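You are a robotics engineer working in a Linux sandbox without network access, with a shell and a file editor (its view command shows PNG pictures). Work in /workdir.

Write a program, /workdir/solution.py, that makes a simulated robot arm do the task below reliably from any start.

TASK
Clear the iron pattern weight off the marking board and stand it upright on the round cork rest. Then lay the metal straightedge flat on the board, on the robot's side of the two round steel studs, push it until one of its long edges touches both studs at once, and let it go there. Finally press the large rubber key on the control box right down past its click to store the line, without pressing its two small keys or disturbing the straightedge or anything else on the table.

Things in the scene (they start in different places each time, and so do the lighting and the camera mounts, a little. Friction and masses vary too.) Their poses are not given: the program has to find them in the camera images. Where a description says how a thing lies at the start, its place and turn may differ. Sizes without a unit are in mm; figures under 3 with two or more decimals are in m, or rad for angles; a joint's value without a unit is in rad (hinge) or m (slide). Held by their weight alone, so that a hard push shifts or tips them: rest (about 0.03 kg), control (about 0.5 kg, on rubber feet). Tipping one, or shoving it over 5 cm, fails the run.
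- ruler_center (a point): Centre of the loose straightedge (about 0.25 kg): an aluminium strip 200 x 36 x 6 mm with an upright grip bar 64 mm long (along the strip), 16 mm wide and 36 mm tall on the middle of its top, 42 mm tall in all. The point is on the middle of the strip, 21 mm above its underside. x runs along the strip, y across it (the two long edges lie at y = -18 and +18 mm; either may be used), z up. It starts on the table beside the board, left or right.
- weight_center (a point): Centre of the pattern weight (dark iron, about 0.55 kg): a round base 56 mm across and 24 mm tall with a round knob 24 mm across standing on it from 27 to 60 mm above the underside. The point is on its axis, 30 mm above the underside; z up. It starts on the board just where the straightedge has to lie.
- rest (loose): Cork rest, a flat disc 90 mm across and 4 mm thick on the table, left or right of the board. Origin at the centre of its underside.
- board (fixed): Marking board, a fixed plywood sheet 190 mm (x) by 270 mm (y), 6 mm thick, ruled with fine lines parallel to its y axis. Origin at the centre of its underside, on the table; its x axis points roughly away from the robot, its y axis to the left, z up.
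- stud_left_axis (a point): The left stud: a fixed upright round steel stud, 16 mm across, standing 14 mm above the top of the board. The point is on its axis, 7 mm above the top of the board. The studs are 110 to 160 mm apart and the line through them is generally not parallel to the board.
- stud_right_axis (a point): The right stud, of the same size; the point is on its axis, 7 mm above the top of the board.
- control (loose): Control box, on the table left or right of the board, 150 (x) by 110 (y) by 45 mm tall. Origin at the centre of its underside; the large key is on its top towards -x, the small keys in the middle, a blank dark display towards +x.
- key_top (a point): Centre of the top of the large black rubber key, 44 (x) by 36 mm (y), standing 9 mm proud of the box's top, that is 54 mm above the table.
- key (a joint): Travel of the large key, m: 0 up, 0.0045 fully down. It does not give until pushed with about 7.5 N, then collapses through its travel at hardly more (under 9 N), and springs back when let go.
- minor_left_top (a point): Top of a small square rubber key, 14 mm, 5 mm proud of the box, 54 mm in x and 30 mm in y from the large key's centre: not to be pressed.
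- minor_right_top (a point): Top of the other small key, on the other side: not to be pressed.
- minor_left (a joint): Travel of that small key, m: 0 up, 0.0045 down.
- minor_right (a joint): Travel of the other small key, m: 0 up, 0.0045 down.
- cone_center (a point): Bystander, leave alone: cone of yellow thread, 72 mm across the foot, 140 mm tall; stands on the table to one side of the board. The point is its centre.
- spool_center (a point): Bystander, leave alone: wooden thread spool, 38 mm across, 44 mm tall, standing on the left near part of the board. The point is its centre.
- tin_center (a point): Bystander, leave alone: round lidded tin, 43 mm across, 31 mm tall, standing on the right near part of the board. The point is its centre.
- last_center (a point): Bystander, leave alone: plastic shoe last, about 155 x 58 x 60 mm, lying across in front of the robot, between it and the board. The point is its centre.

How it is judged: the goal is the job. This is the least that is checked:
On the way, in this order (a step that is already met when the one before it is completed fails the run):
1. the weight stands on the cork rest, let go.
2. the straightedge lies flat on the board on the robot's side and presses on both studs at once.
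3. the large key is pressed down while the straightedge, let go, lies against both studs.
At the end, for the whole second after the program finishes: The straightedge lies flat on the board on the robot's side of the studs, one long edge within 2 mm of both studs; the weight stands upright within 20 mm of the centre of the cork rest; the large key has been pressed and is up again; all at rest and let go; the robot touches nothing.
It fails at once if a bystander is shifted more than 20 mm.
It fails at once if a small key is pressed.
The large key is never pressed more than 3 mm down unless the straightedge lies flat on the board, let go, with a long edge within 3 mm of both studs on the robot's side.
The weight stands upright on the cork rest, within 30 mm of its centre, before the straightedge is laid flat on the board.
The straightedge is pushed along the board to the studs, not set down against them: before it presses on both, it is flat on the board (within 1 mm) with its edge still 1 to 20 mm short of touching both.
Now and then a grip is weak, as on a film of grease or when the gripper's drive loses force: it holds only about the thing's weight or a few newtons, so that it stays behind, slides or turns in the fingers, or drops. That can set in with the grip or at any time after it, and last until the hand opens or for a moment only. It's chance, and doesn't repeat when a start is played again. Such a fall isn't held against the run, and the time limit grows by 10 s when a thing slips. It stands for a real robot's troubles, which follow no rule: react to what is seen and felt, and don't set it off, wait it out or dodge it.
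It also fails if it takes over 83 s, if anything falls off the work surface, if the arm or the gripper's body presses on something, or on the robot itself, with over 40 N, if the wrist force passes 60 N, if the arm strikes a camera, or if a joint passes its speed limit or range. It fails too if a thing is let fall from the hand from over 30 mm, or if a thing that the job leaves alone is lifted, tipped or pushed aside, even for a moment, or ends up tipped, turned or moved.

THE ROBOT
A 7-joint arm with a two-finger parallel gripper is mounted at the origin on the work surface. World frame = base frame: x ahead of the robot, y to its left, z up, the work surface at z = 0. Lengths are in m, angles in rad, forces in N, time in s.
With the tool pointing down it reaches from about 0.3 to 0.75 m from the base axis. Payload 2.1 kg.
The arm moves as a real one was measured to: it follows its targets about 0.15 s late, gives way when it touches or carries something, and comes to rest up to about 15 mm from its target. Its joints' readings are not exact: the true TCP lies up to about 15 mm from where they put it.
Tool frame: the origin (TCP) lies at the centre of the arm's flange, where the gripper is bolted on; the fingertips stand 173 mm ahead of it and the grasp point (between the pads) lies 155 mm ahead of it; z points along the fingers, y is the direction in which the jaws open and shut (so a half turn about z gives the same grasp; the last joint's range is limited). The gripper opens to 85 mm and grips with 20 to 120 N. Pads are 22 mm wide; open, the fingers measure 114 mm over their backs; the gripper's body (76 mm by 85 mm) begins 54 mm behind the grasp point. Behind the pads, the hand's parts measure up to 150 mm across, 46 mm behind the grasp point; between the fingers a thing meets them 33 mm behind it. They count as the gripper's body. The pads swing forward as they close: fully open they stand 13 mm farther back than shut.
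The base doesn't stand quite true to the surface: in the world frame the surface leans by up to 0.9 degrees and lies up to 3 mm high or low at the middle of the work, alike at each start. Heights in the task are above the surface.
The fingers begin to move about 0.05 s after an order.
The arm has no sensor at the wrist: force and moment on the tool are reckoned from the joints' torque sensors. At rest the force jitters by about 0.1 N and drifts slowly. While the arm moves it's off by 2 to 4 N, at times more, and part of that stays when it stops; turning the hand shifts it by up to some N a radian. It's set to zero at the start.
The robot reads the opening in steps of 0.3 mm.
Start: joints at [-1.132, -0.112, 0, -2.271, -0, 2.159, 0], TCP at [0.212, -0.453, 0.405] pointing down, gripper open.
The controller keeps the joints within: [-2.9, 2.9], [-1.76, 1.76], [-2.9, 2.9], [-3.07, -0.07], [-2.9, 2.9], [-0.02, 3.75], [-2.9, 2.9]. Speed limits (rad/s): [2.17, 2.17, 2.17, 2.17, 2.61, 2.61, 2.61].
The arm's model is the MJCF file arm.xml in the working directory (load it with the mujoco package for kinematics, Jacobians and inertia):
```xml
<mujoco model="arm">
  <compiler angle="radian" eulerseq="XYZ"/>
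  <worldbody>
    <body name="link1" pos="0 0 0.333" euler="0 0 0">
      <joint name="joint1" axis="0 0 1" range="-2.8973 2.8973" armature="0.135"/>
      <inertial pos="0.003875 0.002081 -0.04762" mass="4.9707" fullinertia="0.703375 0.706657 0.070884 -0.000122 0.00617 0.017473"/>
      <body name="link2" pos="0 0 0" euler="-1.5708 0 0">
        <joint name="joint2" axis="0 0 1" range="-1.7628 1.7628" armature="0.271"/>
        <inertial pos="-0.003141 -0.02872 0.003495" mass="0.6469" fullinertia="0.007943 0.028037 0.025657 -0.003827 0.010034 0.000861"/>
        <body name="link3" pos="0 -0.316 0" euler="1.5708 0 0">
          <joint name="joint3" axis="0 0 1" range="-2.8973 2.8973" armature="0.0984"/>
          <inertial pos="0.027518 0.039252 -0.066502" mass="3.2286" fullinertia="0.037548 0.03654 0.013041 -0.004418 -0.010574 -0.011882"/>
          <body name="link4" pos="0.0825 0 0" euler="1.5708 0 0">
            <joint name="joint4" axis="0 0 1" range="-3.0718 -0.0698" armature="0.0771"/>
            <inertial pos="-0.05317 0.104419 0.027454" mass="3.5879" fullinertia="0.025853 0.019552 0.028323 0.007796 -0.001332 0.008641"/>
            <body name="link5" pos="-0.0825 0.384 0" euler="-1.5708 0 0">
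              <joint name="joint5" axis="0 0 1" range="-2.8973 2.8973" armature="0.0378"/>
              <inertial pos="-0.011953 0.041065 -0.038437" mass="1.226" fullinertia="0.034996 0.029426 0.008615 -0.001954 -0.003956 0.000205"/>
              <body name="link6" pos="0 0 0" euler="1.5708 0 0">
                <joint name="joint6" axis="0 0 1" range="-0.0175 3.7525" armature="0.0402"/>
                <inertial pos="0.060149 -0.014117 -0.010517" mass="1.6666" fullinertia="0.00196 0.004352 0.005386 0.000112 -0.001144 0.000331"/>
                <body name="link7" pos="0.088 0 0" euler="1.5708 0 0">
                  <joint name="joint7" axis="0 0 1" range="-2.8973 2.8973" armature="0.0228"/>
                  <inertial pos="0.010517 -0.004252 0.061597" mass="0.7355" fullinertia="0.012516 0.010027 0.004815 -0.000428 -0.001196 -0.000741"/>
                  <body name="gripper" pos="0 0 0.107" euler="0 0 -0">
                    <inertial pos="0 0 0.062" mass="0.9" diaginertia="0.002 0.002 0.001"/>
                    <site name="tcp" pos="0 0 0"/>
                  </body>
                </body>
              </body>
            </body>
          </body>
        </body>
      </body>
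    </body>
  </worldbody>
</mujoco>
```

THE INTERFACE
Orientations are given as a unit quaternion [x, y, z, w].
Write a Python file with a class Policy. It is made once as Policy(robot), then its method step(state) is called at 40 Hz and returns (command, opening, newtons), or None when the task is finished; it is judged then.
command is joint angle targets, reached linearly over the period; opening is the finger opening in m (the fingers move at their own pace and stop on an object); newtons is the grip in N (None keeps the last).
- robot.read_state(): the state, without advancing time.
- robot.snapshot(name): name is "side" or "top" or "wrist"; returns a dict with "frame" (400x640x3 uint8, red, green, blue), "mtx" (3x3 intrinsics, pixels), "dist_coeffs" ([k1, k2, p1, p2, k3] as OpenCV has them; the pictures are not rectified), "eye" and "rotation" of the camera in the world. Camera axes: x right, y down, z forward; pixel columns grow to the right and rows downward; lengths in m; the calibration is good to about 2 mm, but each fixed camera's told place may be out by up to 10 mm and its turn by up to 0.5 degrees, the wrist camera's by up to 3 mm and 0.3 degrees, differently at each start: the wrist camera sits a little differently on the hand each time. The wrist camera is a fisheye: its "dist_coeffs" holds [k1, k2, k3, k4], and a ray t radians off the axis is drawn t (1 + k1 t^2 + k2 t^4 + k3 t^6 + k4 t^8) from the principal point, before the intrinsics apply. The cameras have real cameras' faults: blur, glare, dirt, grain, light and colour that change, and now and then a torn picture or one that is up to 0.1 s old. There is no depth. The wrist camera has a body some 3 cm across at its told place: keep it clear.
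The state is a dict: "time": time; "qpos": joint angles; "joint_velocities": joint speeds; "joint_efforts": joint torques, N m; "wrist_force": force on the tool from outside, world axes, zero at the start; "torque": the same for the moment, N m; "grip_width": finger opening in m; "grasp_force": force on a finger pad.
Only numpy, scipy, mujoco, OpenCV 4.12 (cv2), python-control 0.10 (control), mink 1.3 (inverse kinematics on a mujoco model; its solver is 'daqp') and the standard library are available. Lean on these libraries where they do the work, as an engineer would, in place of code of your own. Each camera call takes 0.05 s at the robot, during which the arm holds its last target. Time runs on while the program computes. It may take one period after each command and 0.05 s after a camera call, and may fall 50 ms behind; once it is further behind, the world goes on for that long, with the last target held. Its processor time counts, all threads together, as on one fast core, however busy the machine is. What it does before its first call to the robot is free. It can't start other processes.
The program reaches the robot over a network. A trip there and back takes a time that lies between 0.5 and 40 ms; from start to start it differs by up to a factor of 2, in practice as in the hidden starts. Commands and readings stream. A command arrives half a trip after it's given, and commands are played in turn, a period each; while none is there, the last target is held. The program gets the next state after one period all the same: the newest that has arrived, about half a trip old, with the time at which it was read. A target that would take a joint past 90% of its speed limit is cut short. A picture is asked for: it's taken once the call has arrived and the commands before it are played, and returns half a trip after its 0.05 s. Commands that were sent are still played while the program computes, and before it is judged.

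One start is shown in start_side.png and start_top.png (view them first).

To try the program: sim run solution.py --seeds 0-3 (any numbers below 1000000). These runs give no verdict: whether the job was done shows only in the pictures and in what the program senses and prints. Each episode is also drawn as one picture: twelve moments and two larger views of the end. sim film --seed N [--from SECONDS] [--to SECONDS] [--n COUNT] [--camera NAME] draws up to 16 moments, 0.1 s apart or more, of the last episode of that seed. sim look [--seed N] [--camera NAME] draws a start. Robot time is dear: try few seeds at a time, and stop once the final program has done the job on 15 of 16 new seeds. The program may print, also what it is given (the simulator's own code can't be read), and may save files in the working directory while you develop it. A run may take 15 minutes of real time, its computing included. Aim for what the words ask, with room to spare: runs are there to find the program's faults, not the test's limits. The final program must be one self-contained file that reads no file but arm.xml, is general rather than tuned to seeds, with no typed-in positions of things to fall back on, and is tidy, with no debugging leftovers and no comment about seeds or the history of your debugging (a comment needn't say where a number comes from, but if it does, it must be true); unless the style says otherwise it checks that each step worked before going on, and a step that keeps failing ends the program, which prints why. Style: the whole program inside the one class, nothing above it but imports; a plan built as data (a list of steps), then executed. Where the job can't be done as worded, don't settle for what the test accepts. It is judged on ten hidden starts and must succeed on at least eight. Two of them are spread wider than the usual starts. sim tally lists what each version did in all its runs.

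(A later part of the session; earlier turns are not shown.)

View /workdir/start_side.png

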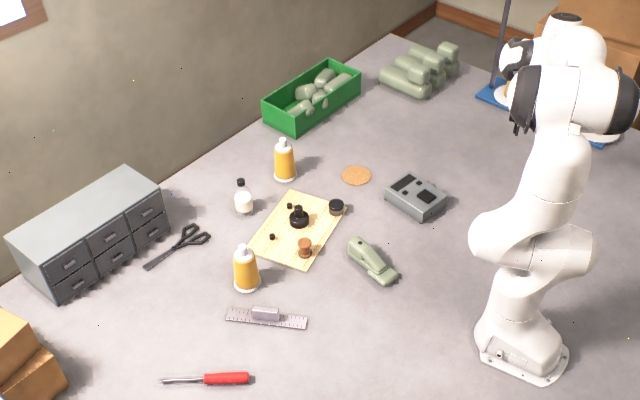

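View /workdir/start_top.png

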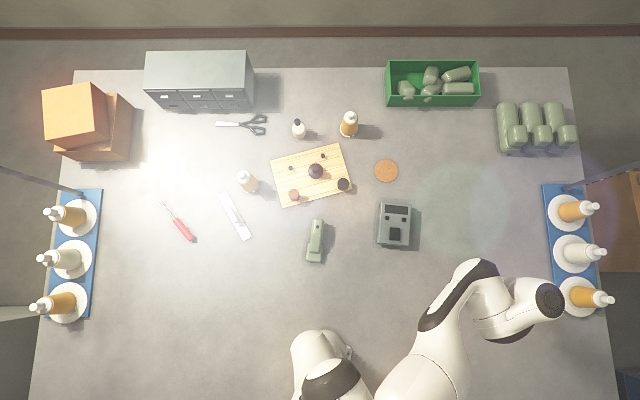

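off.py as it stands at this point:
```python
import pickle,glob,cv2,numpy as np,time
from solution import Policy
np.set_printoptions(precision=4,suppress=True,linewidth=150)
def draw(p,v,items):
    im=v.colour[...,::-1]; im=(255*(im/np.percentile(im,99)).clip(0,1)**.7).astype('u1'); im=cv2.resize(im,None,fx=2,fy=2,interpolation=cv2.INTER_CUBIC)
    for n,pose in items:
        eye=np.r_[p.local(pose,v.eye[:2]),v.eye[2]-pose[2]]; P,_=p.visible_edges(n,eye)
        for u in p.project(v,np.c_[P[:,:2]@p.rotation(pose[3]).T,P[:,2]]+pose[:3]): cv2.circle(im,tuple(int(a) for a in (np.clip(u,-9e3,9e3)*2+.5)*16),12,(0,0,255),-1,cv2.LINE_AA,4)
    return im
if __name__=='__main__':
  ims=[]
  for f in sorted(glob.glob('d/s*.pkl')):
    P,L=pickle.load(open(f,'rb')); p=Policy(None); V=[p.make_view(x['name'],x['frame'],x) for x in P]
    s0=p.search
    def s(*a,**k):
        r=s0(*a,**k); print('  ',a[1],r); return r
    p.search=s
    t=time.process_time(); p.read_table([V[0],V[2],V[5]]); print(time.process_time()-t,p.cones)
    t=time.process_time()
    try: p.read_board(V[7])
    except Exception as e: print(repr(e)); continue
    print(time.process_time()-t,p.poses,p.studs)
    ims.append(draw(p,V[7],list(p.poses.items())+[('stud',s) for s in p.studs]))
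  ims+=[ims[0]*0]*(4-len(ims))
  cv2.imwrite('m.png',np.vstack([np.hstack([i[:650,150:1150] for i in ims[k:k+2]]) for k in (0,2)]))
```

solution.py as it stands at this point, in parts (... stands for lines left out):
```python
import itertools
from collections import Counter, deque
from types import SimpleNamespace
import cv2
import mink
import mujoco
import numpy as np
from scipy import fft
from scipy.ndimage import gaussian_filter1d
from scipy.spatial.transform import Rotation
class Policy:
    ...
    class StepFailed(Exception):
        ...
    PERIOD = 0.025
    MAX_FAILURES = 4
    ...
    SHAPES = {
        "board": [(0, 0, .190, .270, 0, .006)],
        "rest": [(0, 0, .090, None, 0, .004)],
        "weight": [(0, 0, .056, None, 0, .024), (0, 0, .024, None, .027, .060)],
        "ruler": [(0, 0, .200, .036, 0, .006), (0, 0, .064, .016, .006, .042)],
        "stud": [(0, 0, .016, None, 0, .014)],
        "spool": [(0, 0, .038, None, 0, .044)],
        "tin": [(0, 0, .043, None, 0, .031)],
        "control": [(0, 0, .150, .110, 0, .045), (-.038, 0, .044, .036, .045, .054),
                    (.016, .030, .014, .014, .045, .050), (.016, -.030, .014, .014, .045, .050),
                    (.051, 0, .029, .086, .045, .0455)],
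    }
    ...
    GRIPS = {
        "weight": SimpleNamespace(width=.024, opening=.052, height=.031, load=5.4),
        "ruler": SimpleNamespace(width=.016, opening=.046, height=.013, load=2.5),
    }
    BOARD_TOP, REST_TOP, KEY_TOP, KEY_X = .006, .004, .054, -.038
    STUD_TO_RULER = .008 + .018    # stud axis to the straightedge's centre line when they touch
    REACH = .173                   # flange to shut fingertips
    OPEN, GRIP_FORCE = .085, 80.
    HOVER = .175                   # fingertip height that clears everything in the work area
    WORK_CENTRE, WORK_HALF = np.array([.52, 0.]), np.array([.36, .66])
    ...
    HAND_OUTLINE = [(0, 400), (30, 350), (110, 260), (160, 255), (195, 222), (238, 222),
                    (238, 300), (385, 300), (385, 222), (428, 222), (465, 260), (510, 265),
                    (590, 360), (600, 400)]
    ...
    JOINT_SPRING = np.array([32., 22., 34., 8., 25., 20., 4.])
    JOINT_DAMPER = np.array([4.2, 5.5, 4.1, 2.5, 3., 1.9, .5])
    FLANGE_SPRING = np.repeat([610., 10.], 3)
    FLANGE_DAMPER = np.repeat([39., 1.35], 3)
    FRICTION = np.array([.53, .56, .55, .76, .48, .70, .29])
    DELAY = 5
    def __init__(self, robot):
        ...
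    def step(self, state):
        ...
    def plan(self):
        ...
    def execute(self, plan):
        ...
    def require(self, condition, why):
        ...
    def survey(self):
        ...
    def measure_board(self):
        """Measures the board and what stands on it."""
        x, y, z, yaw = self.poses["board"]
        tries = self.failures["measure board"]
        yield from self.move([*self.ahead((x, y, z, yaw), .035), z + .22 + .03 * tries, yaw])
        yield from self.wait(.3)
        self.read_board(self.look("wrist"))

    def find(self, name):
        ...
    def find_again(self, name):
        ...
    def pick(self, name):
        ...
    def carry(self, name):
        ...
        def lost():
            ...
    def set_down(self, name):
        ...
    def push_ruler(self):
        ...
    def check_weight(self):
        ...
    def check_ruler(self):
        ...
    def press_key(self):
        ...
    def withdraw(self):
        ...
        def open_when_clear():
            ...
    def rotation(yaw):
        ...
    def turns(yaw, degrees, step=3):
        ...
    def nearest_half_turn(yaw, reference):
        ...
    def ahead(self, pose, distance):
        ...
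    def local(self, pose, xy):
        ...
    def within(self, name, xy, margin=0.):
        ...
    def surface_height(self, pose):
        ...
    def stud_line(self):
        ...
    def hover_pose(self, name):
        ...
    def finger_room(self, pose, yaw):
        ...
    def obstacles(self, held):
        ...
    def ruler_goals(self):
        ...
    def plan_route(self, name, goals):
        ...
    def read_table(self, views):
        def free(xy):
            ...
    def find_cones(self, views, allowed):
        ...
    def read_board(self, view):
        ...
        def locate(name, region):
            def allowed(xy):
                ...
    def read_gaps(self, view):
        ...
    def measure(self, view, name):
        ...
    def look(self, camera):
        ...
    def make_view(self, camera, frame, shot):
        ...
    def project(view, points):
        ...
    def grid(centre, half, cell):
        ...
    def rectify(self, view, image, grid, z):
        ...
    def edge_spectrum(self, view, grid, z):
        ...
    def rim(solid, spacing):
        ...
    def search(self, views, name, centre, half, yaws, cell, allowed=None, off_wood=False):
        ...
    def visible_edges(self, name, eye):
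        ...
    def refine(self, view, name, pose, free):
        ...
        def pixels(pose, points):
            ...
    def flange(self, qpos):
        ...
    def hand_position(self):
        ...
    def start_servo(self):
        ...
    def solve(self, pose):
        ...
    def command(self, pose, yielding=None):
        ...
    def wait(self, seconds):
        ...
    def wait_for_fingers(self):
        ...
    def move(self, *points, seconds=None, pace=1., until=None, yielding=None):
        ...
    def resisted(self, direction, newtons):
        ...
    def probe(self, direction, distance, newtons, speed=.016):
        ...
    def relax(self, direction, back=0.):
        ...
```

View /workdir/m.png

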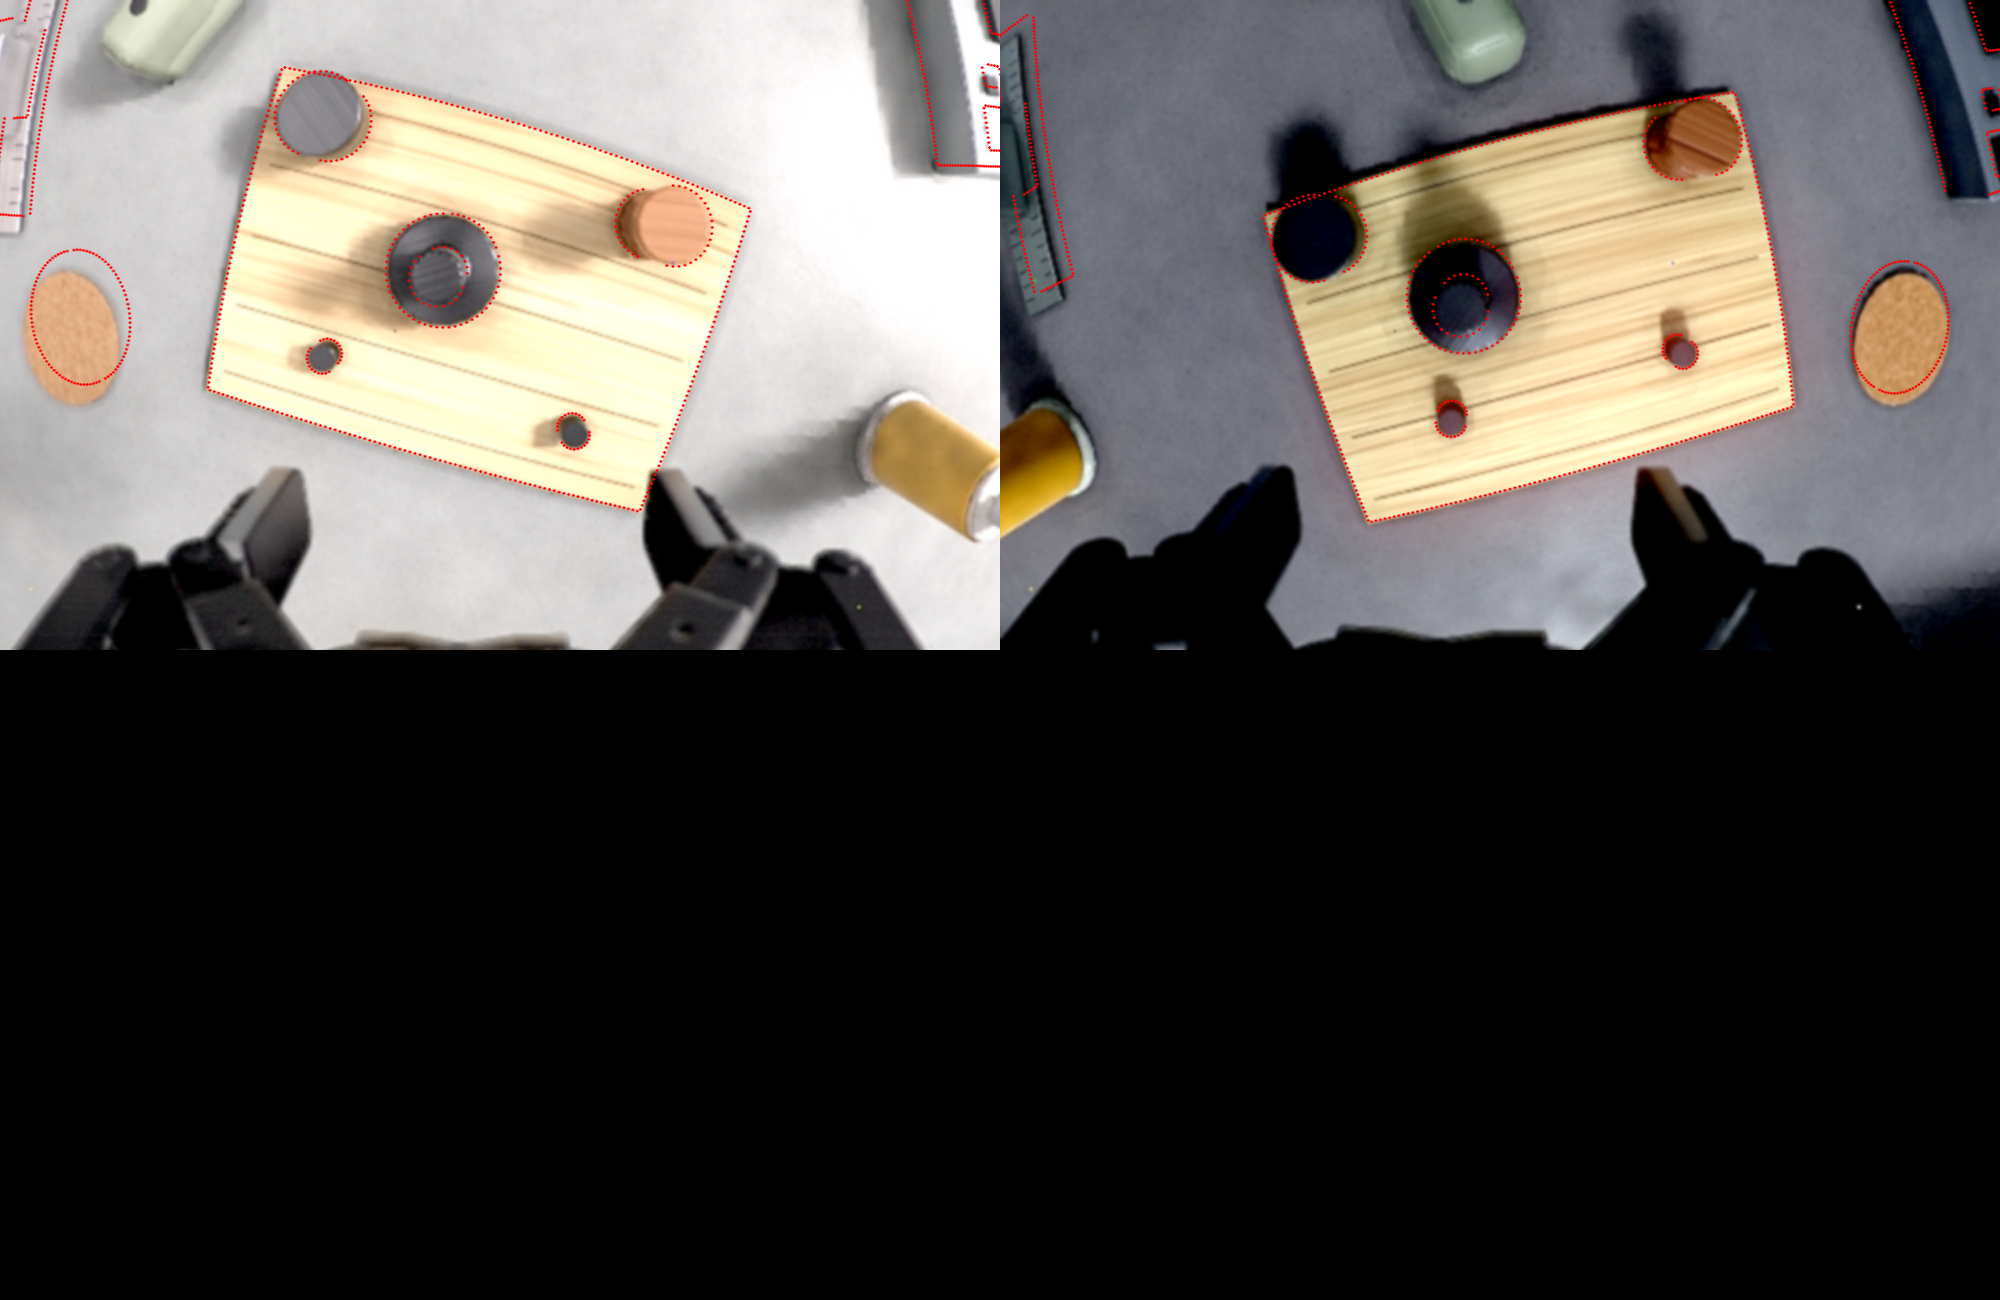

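```bash
cd /workdir; sed -i 's/self.ahead((x, y, z, yaw), .035)/self.ahead(self.poses["board"], .045)/' solution.py
cat > tail.txt <<'E'


import os, pickle, copy, traceback
np.set_printoptions(precision=4,suppress=True,linewidth=170)
_Base=Policy
class Policy(_Base):
    def __init__(s,r):
        s.L=[];s.V=[];s.cur='';s.t0=0
        super().__init__(r)
    def plan(s):
        def wrap(n,a):
            def g(*x):
                s.cur=n; yield from a(*x)
            return g
        return [(n,wrap(n,a),x,f) for n,a,x,f in super().plan()]
    def make_view(s,c,f,shot):
        v=super().make_view(c,f,shot); s.V.append(dict(name=c,frame=f,shot={k:x for k,x in shot.items() if k!='frame'},step=s.cur,t=s.state['time'],fits=[],poses=copy.deepcopy(s.poses),studs=copy.deepcopy(getattr(s,'studs',None)))); return v
    def search(s,*a,**k):
        r=super().search(*a,**k); s.sc=r[1]
        if len(a[0])>1: s.notes=getattr(s,'notes','')+f' {a[1]}:{r[1]:.2f}'
        return r
    def refine(s,v,n,p,f):
        r=super().refine(v,n,p,f); s.V[-1]['fits'].append((n,r.copy(),s.sc)); return r
    def read_gaps(s,v):
        g=super().read_gaps(v); print('gaps',(g*1e3).round(1)); return g
    def probe(s,d,*a,**k):
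        p=s.hand_position(); r=yield from super().probe(d,*a,**k)
        print(f"  {s.state['time']:.1f} probe {s.cur} {r} went {(s.hand_position()-p)@d*1e3:.1f} lag {(s.target[:3]-s.hand_position())@d*1e3:.1f}"); return r
    def step(s,st):
        try: c=super().step(st)
        except Exception: traceback.print_exc(); print(traceback.format_exc()); c=None
        if c is None:
            print('log',os.getpid(),s.notes,'| min close score',min((round(float(f[2]),2),f[0]) for v in s.V for f in v['fits']))
            pickle.dump((s.L,s.V,s.cones),open(f'd/r{os.getpid()}.pkl','wb'))
        else: s.L.append(dict(st,step=s.cur,target=s.target.copy(),hand=s.hand_position(),cmd=c,ref=s.references[1],trim=s.trim.copy()))
        return c
E
cat > dev.sh <<'E'
cat solution.py tail.txt > dev.py; sim run dev.py --seeds $1
E
cat > show.py <<'E'
import sys,pickle,cv2,numpy as np
from off import draw,Policy
L,V,_=pickle.load(open(f'd/r{sys.argv[1]}.pkl','rb')); p=Policy(None); ims=[]
for x in V:
    if x['name']!='wrist' or x['step']=='survey': continue
    im=draw(p,p.make_view('wrist',x['frame'],x['shot']),[f[:2] for f in x['fits']])[:640,280:1000].copy()
    cv2.putText(im,f"{x['step']} {x['t']:.1f}",(5,25),0,.8,(0,255,0),2); ims.append(im); print(x['step'],round(x['t'],1),[(f[0],f[1],round(float(f[2]),2)) for f in x['fits']])
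while len(ims)%3: ims.append(ims[0]*0)
cv2.imwrite('m.png',np.vstack([np.hstack(ims[k:k+3]) for k in range(0,len(ims),3)]))
E
cat > plot.py <<'E'
import sys,pickle,numpy as np,matplotlib.pyplot as plt
L,V,_=pickle.load(open(f'd/r{sys.argv[1]}.pkl','rb'))
if len(sys.argv)>2: L=[l for l in L if float(sys.argv[2])<l['time']<float(sys.argv[3])]
g=lambda k:np.array([l[k] for l in L]); t=g('time'); f,a=plt.subplots(5,figsize=(19,12),sharex=True)
a[0].plot(t,g('hand')[:,2]);a[0].plot(t,g('target')[:,2]);a[0].set_ylim(0,.12)
a[1].plot(t[5:],(g('hand')[5:]-g('target')[:-5,:3])*1e3);a[1].set_ylim(-15,15)
a[2].plot(t,g('wrist_force'));a[3].plot(t,g('grip_width')*1e3);a[3].plot(t,g('grasp_force'));a[4].plot(t,g('qpos')-g('ref'));a[4].set_ylim(-.03,.03)
for i in range(len(L)):
    if i==0 or L[i]['step']!=L[i-1]['step']:
        a[0].text(t[i],.06,L[i]['step'],rotation=90); [x.axvline(t[i],c='k',lw=.4) for x in a]
[x.grid() for x in a]; plt.tight_layout(); plt.savefig('p.png')
E
sh dev.sh 0-1
```

```text
seed 0: ran (40.54 s, 0.68 s of it while the program computed)
  peaks (forces smoothed over 0.04 s; joint_speed as a share of its limit): {'wrist_N': 18.4, 'joint_speed': 0.73}
  printed:
      16.1 probe stand weight True went 8.3 lag 7.4
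      28.1 probe lay ruler True went 9.7 lag 5.0
      30.1 probe push ruler True went 11.9 lag 8.4
    gaps [-0.1 -0.5]
      37.4 probe press key True went 14.0 lag 2.2
      38.0 probe press key True went 4.4 lag 7.8
    39.2 s: all steps done and checked
    log 7063  board:0.73 control:0.63 rest:0.74 ruler:0.69 | min close score (0.56, 'stud')
seed 1: ran (47.14 s, 0.69 s of it while the program computed)
  peaks (forces smoothed over 0.04 s; joint_speed as a share of its limit): {'wrist_N': 27.49, 'joint_speed': 0.9}
  printed:
      16.1 probe stand weight True went 7.9 lag 5.7
    24.6 s: 'carry ruler' failed: it slipped out of the fingers
      34.5 probe lay ruler True went 15.2 lag 5.2
      36.7 probe push ruler True went 12.5 lag 9.6
    gaps [-0.2  0.6]
      44.0 probe press key True went 12.8 lag 2.0
      44.6 probe press key True went 4.5 lag 7.1
    45.8 s: all steps done and checked
    log 7064  board:0.78 control:0.68 rest:0.88 ruler:0.59 | min close score (0.59, 'stud')
seed 0 drawn, picture: /workdir/pics/film_7_0.png
seed 1 drawn, picture: /workdir/pics/film_7_1.png
2 run
```

```bash
cd /workdir; python show.py 7064; python plot.py 7064
```

View /workdir/m.png

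View /workdir/p.png

View /workdir/pics/film_7_1.png

```text
find rest 5.7 [('rest', array([0.544 , 0.2889, 0.0023, 0.    ]), 0.95)]
measure board 7.5 [('board', array([0.5328, 0.0399, 0.0046, 0.2834]), 0.73), ('weight', array([ 0.5224, -0.0036,  0.0106,  0.    ]), 0.78), ('tin', array([ 0.492 , -0.0784,  0.0106,  0.    ]), 0.8), ('spool', array([0.4391, 0.1086, 0.0106, 0.    ]), 0.72), ('stud', array([ 0.5907, -0.0112,  0.0106,  0.    ]), 0.62), ('stud', array([0.5514, 0.1136, 0.0106, 0.    ]), 0.59)]
find weight 8.9 [('weight', array([ 0.5211, -0.0046,  0.0106,  0.    ]), 0.64)]
check weight 18.4 [('weight', array([0.5473, 0.287 , 0.0063, 0.    ]), 0.68)]
find ruler 21.0 [('ruler', array([ 0.4236, -0.3201,  0.0054,  0.2815]), 0.76)]
find ruler 25.7 [('ruler', array([ 0.4325, -0.324 , -0.0055,  0.2885]), 0.83)]
check ruler 39.0 [('ruler', array([ 0.5387,  0.0491,  0.0069, -1.2713]), 0.74), ('stud', array([0.5463, 0.1119, 0.0069, 0.    ]), 0.65), ('stud', array([ 0.5862, -0.0145,  0.0069,  0.    ]), 0.65)]
find control 41.4 [('control', array([0.3558, 0.3499, 0.0056, 0.388 ]), 0.75)]
```

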